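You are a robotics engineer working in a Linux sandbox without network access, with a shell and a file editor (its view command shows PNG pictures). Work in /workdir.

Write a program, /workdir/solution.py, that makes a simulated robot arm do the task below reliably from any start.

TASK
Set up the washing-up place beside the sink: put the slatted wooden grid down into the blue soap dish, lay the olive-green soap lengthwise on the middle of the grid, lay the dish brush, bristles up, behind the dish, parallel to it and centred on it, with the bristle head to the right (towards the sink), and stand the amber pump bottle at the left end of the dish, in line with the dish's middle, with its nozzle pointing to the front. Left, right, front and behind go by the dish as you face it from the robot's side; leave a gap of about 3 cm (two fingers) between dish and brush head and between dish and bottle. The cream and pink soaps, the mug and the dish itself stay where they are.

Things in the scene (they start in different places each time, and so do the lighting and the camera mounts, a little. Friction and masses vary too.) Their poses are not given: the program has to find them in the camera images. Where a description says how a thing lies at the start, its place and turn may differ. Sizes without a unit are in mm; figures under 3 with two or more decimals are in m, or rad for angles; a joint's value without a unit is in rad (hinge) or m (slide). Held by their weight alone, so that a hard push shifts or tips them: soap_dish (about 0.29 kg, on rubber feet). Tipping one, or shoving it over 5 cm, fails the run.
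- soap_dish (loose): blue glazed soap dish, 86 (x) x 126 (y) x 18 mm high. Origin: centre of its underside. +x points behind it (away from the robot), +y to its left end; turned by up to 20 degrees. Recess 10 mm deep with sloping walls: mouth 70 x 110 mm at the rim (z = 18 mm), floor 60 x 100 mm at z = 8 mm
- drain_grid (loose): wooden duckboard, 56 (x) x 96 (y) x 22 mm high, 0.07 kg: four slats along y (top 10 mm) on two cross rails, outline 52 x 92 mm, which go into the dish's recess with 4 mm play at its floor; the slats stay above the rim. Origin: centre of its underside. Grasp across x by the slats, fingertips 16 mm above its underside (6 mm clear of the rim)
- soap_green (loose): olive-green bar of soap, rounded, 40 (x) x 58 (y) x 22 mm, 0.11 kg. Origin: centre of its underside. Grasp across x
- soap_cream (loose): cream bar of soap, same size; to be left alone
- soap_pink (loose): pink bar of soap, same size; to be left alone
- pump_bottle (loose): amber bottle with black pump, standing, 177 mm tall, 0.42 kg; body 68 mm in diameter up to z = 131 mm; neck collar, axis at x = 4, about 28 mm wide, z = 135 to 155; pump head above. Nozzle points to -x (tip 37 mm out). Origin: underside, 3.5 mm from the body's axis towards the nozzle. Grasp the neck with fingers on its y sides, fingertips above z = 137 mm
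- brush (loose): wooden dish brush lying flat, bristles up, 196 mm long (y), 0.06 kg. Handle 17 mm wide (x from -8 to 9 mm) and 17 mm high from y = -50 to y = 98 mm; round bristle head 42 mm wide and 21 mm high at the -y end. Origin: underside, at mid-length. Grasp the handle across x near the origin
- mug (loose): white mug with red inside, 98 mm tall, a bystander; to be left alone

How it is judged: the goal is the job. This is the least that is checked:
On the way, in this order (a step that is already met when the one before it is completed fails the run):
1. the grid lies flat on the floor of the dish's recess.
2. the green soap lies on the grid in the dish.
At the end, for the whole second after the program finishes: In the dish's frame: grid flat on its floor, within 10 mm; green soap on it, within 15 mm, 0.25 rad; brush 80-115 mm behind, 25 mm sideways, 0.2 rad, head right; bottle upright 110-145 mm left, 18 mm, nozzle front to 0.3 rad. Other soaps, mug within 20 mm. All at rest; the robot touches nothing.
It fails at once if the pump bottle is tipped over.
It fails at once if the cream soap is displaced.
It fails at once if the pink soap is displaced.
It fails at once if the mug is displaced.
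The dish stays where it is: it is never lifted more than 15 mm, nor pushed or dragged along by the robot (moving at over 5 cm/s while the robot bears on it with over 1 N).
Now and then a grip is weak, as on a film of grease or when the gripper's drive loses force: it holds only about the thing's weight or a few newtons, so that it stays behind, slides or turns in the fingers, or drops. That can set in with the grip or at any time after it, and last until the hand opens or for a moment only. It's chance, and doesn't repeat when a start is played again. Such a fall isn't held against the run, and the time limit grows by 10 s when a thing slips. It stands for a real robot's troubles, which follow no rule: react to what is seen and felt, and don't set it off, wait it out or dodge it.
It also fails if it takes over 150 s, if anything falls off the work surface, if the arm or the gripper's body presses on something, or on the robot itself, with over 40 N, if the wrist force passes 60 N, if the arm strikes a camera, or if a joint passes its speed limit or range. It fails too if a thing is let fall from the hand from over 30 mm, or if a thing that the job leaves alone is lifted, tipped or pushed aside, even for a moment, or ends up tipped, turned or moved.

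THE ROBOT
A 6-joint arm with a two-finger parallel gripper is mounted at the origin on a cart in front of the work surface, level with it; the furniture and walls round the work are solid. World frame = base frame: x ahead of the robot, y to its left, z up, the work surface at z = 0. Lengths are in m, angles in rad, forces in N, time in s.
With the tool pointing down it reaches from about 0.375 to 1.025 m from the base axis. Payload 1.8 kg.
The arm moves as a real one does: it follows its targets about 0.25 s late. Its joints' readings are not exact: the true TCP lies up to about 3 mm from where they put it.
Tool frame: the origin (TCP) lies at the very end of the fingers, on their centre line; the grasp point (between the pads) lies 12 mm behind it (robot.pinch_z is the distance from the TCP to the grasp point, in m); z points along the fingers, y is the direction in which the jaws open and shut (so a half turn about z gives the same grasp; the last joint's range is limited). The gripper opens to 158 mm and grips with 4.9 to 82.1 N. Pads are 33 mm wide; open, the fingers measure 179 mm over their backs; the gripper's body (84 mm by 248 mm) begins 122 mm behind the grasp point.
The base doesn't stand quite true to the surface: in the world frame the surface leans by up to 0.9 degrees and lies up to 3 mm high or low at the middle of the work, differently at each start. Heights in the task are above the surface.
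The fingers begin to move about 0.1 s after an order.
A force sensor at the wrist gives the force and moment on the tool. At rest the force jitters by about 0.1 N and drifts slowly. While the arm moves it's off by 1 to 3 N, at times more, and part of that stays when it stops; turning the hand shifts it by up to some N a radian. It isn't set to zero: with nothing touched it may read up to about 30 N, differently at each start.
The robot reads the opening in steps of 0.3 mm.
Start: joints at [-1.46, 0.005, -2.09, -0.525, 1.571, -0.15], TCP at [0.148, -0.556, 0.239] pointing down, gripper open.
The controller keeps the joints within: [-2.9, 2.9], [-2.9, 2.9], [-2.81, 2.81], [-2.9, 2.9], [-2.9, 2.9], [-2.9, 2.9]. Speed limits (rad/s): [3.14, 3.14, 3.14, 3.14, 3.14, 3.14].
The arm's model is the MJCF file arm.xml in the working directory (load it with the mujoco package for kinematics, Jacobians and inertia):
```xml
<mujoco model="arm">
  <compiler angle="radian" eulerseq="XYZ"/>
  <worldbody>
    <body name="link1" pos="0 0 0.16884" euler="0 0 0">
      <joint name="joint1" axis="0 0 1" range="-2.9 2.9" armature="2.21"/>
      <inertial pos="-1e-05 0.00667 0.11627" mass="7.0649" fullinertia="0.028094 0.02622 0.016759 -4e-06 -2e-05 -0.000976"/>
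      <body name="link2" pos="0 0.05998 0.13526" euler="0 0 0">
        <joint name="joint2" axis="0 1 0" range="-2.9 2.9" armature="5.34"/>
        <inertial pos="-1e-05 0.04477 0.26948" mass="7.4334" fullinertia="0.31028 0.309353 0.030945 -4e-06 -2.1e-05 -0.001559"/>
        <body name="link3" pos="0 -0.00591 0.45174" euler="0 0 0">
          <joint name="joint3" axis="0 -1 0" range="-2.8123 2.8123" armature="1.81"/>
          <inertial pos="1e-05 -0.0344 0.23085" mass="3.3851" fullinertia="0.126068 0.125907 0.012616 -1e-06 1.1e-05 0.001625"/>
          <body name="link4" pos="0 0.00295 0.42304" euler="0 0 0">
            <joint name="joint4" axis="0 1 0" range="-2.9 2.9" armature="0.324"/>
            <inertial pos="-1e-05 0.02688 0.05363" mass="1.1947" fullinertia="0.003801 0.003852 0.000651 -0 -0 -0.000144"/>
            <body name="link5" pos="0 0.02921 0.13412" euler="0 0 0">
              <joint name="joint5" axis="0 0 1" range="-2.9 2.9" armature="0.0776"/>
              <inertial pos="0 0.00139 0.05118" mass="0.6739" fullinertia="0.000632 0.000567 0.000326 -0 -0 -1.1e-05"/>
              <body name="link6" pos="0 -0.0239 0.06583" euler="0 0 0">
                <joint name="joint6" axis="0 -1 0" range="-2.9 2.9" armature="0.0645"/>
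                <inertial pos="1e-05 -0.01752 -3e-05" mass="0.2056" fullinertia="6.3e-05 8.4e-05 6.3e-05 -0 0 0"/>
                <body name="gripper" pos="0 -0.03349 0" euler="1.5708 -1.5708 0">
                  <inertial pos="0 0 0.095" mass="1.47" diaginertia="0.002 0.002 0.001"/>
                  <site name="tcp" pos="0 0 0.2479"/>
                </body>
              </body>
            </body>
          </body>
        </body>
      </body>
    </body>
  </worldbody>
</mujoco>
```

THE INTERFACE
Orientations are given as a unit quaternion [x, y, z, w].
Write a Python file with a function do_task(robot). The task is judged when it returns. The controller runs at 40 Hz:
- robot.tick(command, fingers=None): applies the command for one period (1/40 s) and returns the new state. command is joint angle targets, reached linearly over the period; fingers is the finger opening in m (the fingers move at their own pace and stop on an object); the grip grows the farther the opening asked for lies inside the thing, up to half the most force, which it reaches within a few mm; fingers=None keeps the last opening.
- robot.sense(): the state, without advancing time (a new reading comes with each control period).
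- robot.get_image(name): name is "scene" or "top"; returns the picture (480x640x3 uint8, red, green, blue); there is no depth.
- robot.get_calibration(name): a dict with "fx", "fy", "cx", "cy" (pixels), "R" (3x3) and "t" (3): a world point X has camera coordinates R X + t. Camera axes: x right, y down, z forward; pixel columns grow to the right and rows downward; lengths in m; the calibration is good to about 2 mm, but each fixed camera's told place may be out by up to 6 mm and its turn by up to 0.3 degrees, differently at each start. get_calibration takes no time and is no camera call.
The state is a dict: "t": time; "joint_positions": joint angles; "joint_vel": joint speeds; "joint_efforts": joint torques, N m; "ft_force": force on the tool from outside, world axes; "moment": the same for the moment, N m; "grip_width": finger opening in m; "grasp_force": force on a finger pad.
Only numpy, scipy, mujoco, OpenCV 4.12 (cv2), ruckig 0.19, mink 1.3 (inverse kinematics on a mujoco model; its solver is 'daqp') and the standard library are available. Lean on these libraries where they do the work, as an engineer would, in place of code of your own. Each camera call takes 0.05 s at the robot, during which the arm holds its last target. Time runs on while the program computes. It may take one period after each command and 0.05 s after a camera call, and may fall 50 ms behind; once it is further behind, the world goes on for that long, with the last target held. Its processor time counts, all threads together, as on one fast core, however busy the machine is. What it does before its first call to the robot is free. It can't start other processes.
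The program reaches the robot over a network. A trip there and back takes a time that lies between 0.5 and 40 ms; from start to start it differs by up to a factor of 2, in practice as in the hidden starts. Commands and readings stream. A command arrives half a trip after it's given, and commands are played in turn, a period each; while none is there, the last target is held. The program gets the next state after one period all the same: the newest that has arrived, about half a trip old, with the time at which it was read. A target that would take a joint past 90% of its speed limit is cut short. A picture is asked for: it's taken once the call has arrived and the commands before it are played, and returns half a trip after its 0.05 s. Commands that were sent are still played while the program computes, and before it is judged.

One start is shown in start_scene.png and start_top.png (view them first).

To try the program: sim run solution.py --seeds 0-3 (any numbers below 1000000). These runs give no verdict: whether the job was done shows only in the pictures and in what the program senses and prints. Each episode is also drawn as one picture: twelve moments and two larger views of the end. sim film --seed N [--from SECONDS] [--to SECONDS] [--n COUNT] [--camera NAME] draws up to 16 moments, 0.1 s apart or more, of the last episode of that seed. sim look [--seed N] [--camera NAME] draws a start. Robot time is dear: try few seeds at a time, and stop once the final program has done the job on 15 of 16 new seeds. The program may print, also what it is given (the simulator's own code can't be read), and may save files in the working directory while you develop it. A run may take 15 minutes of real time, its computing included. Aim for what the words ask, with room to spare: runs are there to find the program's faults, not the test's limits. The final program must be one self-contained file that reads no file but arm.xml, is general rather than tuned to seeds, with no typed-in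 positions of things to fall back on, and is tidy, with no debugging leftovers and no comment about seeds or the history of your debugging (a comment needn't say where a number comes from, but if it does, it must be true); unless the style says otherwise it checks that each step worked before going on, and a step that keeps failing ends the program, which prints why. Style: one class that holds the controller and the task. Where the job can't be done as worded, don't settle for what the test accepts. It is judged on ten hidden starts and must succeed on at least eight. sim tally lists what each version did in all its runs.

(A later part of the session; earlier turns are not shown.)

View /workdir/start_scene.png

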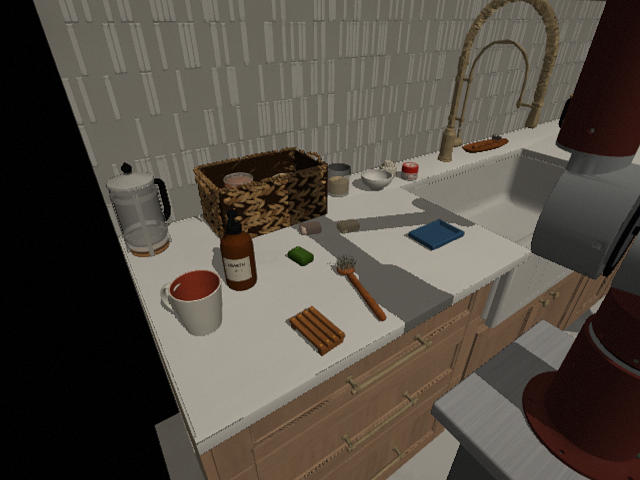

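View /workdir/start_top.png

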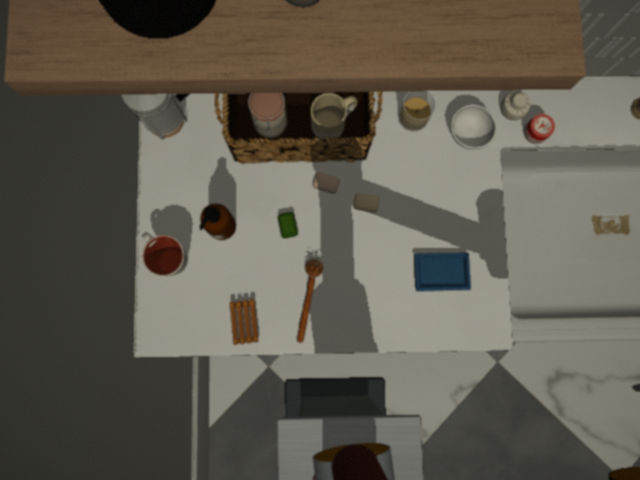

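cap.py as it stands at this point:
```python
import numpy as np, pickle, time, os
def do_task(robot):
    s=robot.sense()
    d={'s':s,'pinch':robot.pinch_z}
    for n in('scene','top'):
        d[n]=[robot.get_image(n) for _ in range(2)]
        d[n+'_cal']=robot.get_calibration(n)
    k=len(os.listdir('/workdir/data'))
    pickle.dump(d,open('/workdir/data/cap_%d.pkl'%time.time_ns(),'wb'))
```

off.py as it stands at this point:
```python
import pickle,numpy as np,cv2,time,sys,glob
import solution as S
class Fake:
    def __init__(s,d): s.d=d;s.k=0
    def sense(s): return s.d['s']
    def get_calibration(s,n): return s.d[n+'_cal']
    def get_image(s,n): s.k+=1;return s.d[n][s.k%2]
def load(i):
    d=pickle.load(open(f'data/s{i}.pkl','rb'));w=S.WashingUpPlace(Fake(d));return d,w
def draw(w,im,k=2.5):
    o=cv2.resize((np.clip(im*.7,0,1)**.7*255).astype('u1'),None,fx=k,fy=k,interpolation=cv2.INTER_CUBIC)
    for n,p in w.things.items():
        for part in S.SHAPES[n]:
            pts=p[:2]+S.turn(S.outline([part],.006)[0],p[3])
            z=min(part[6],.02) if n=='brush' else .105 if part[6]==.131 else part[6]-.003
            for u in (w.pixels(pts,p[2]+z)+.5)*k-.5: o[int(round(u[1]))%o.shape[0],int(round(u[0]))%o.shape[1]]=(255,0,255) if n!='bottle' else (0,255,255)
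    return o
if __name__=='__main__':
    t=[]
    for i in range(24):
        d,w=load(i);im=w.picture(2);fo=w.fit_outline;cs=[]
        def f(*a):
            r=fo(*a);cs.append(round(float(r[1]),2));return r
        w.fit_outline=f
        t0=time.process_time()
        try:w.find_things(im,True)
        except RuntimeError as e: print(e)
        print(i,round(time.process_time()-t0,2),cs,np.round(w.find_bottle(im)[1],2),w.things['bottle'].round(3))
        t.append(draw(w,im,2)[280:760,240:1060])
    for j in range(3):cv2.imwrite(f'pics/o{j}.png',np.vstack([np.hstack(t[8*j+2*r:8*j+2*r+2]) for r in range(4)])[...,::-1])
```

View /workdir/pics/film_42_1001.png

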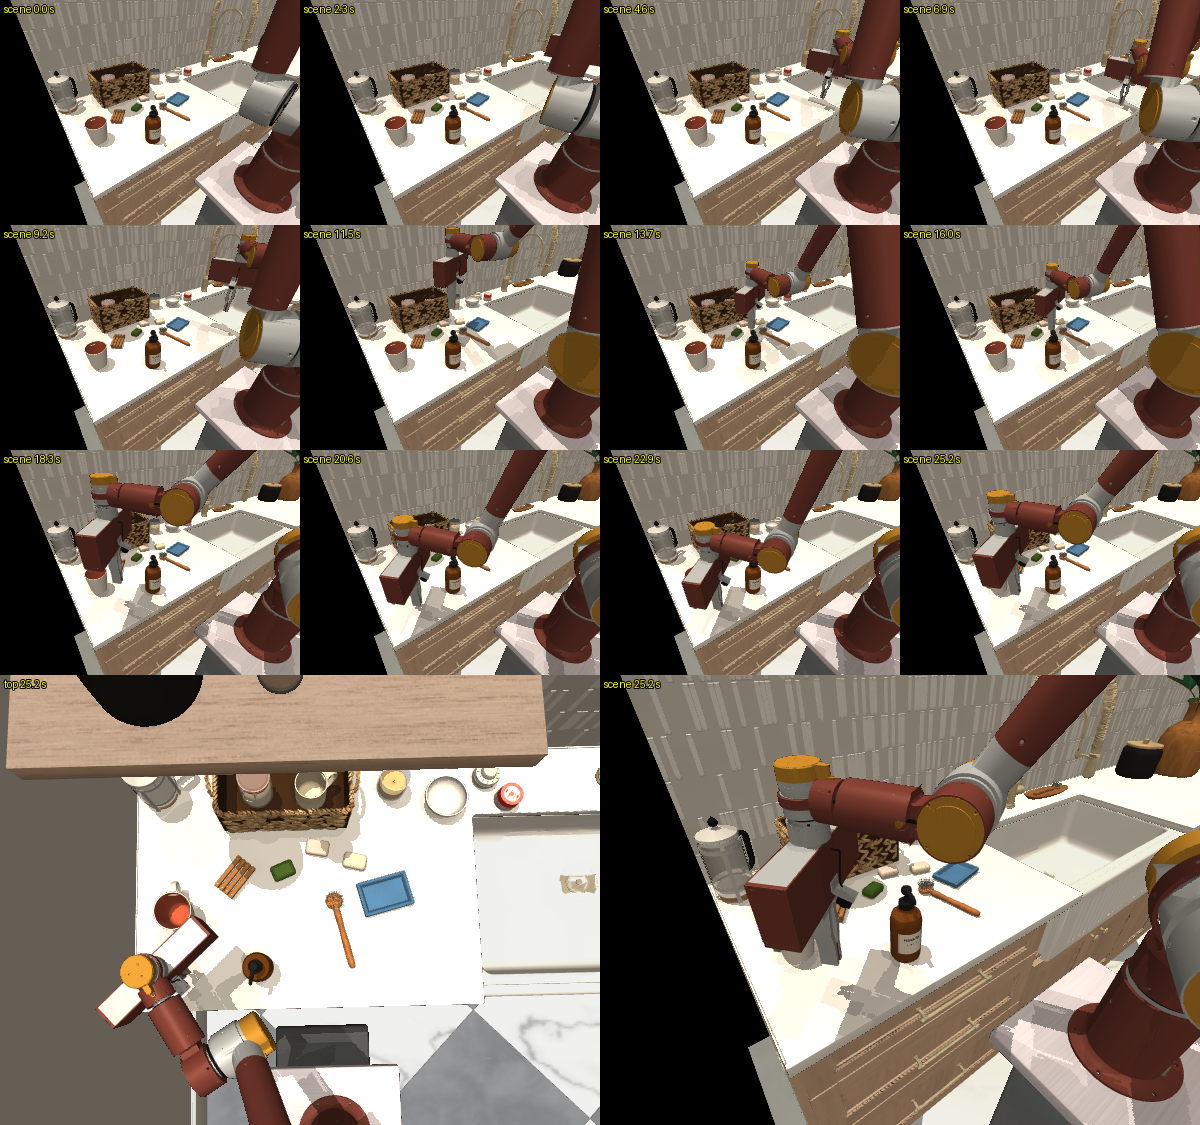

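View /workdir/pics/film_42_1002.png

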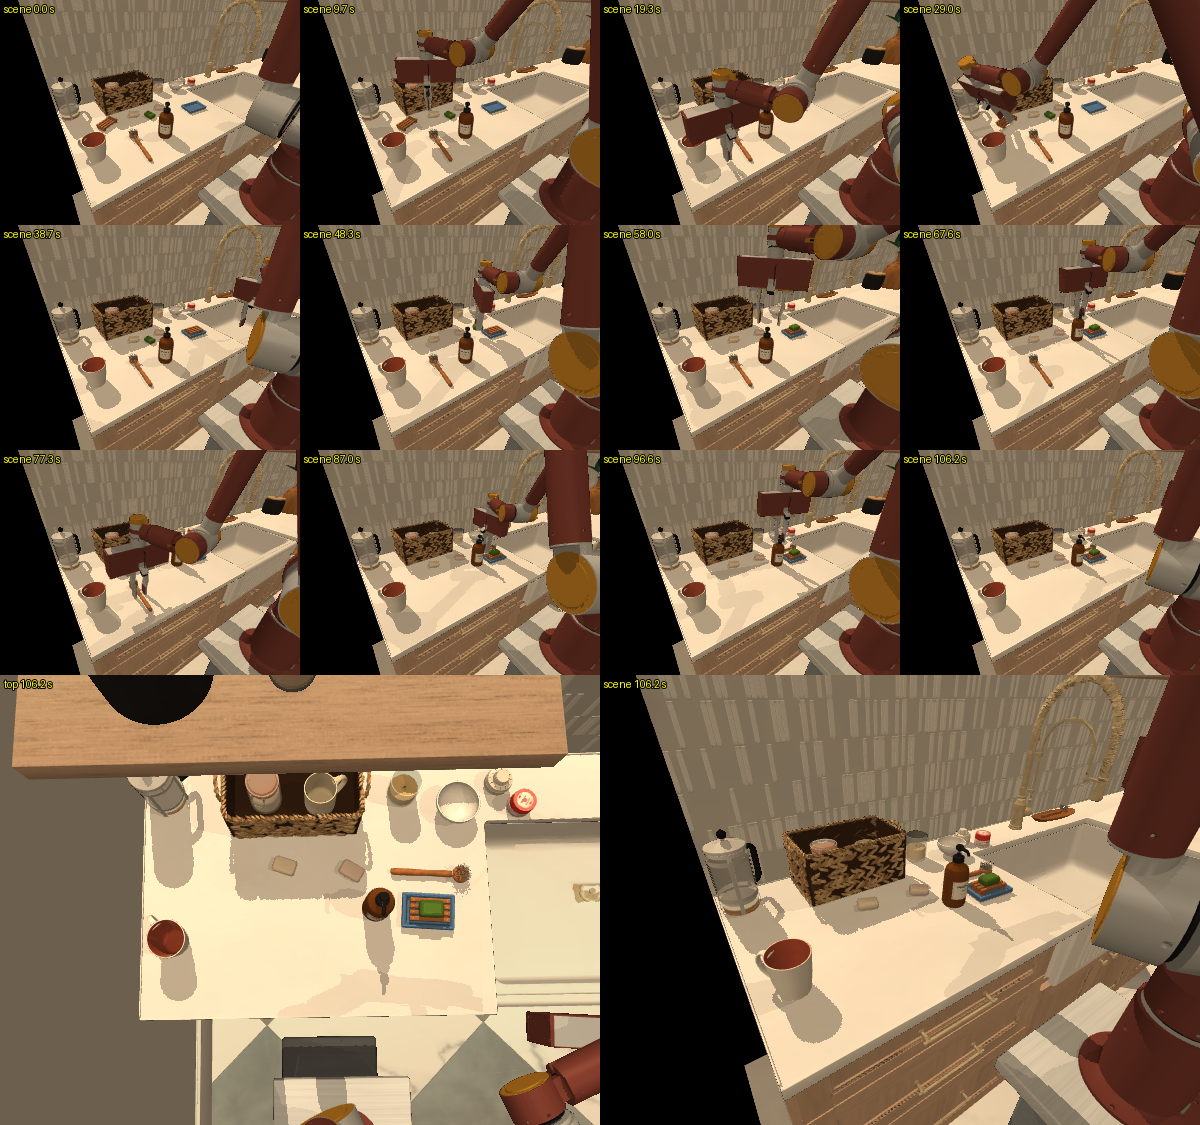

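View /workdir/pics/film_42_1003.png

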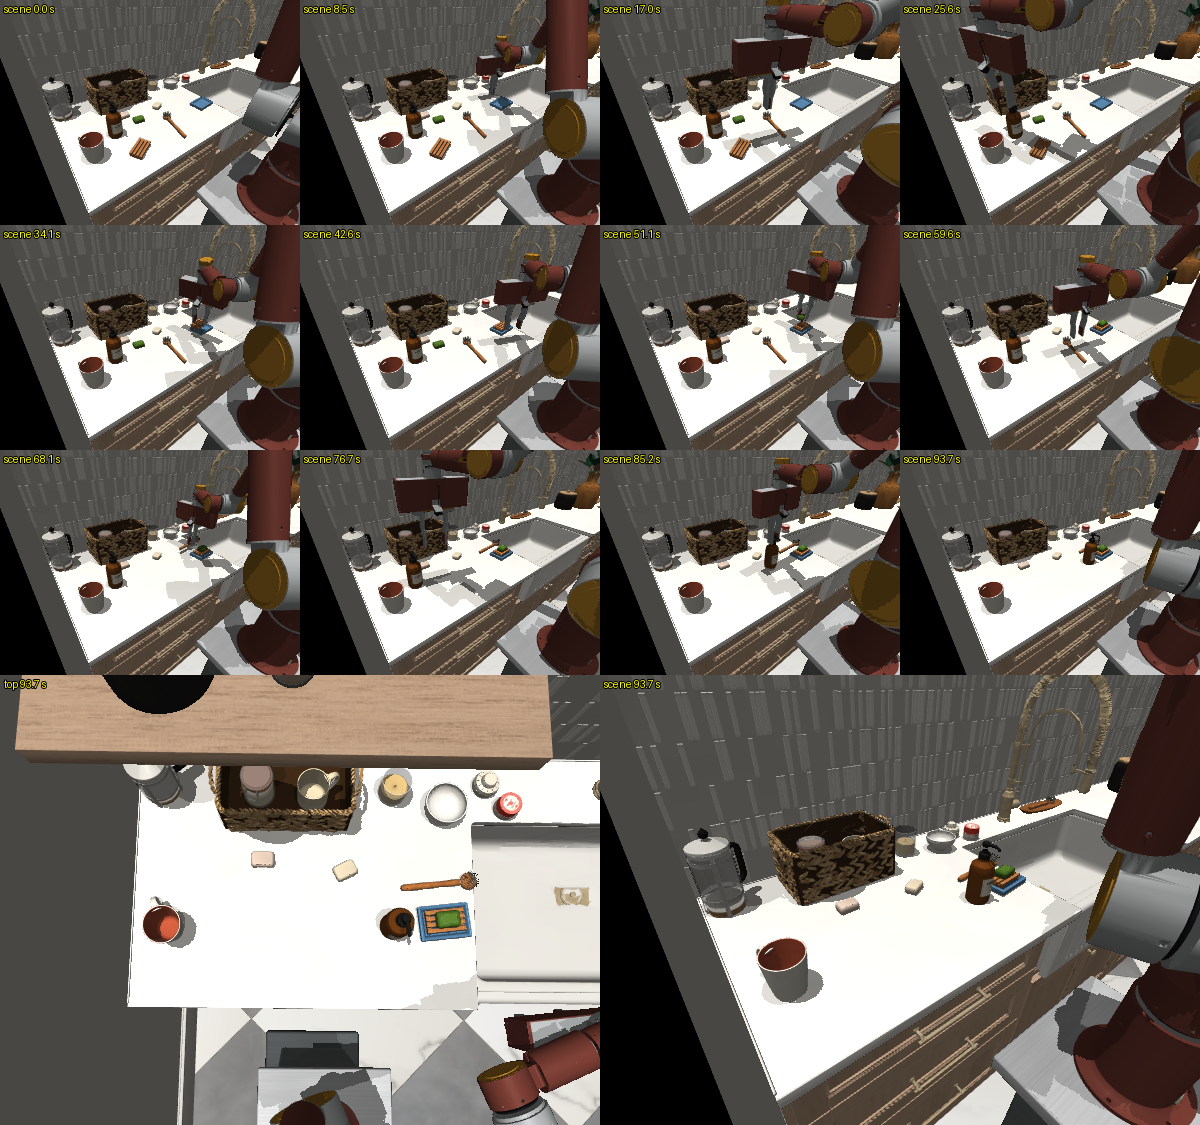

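```bash
cd /workdir; sim run cap.py --seeds 1001 | head -1; mv data/cap_* data/s24.pkl; sim run cap.py --seeds 1003 | head -1; mv data/cap_* data/s25.pkl; cat > q.py <<'E'
from off import *
d,w=load(24);im=w.picture(2);w.find_things(im,True);D=w.things['dish']
for k in('pale soap 1','pale soap 2'):p=w.things[k];print(k,S.turn(p[:2]-D[:2],-D[3]).round(3),S.wrap(p[3]-D[3],np.pi).round(2))
sh=S.lattice(np.arange(-.014,.0211,.001),np.arange(-.025,.0251,.0025),[0],np.arange(-.2,.201,.02)).reshape(-1,4)
r=w.room_around('brush',np.array([S.compose(D,s+S.GOALS['brush']) for s in sh]),S.GOALS);print(r.max(),sh[r.argmax()])
a=draw(w,im,3)[500:900,700:1400]
d,w=load(25);im=w.picture(2);w.find_things(im,True);print(w.things['bottle']);c=(w.pixels(w.things['bottle'][:2],.12)*6).astype(int);b=draw(w,im,6)[c[1]-200:c[1]+200,c[0]-200:c[0]+200]
f=cv2.resize(cv2.imread('pics/film_42_1003.png')[880:960,370:490],None,fx=5,fy=5,interpolation=cv2.INTER_CUBIC)
cv2.imwrite('pics/a.png',np.hstack([a[...,::-1],b[...,::-1],f]))
E
python q.py
```

View /workdir/pics/a.png

```text
seed 1001: ran (1.51 s)
seed 1003: ran (1.52 s)
pale soap 1 [0.099 0.049] -0.5
pale soap 2 [0.158 0.13 ] -0.44
-0.001484848717356952 [-0.014 -0.025  0.     0.2  ]
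[0.55844001 0.25741905 0.         0.        ]
```

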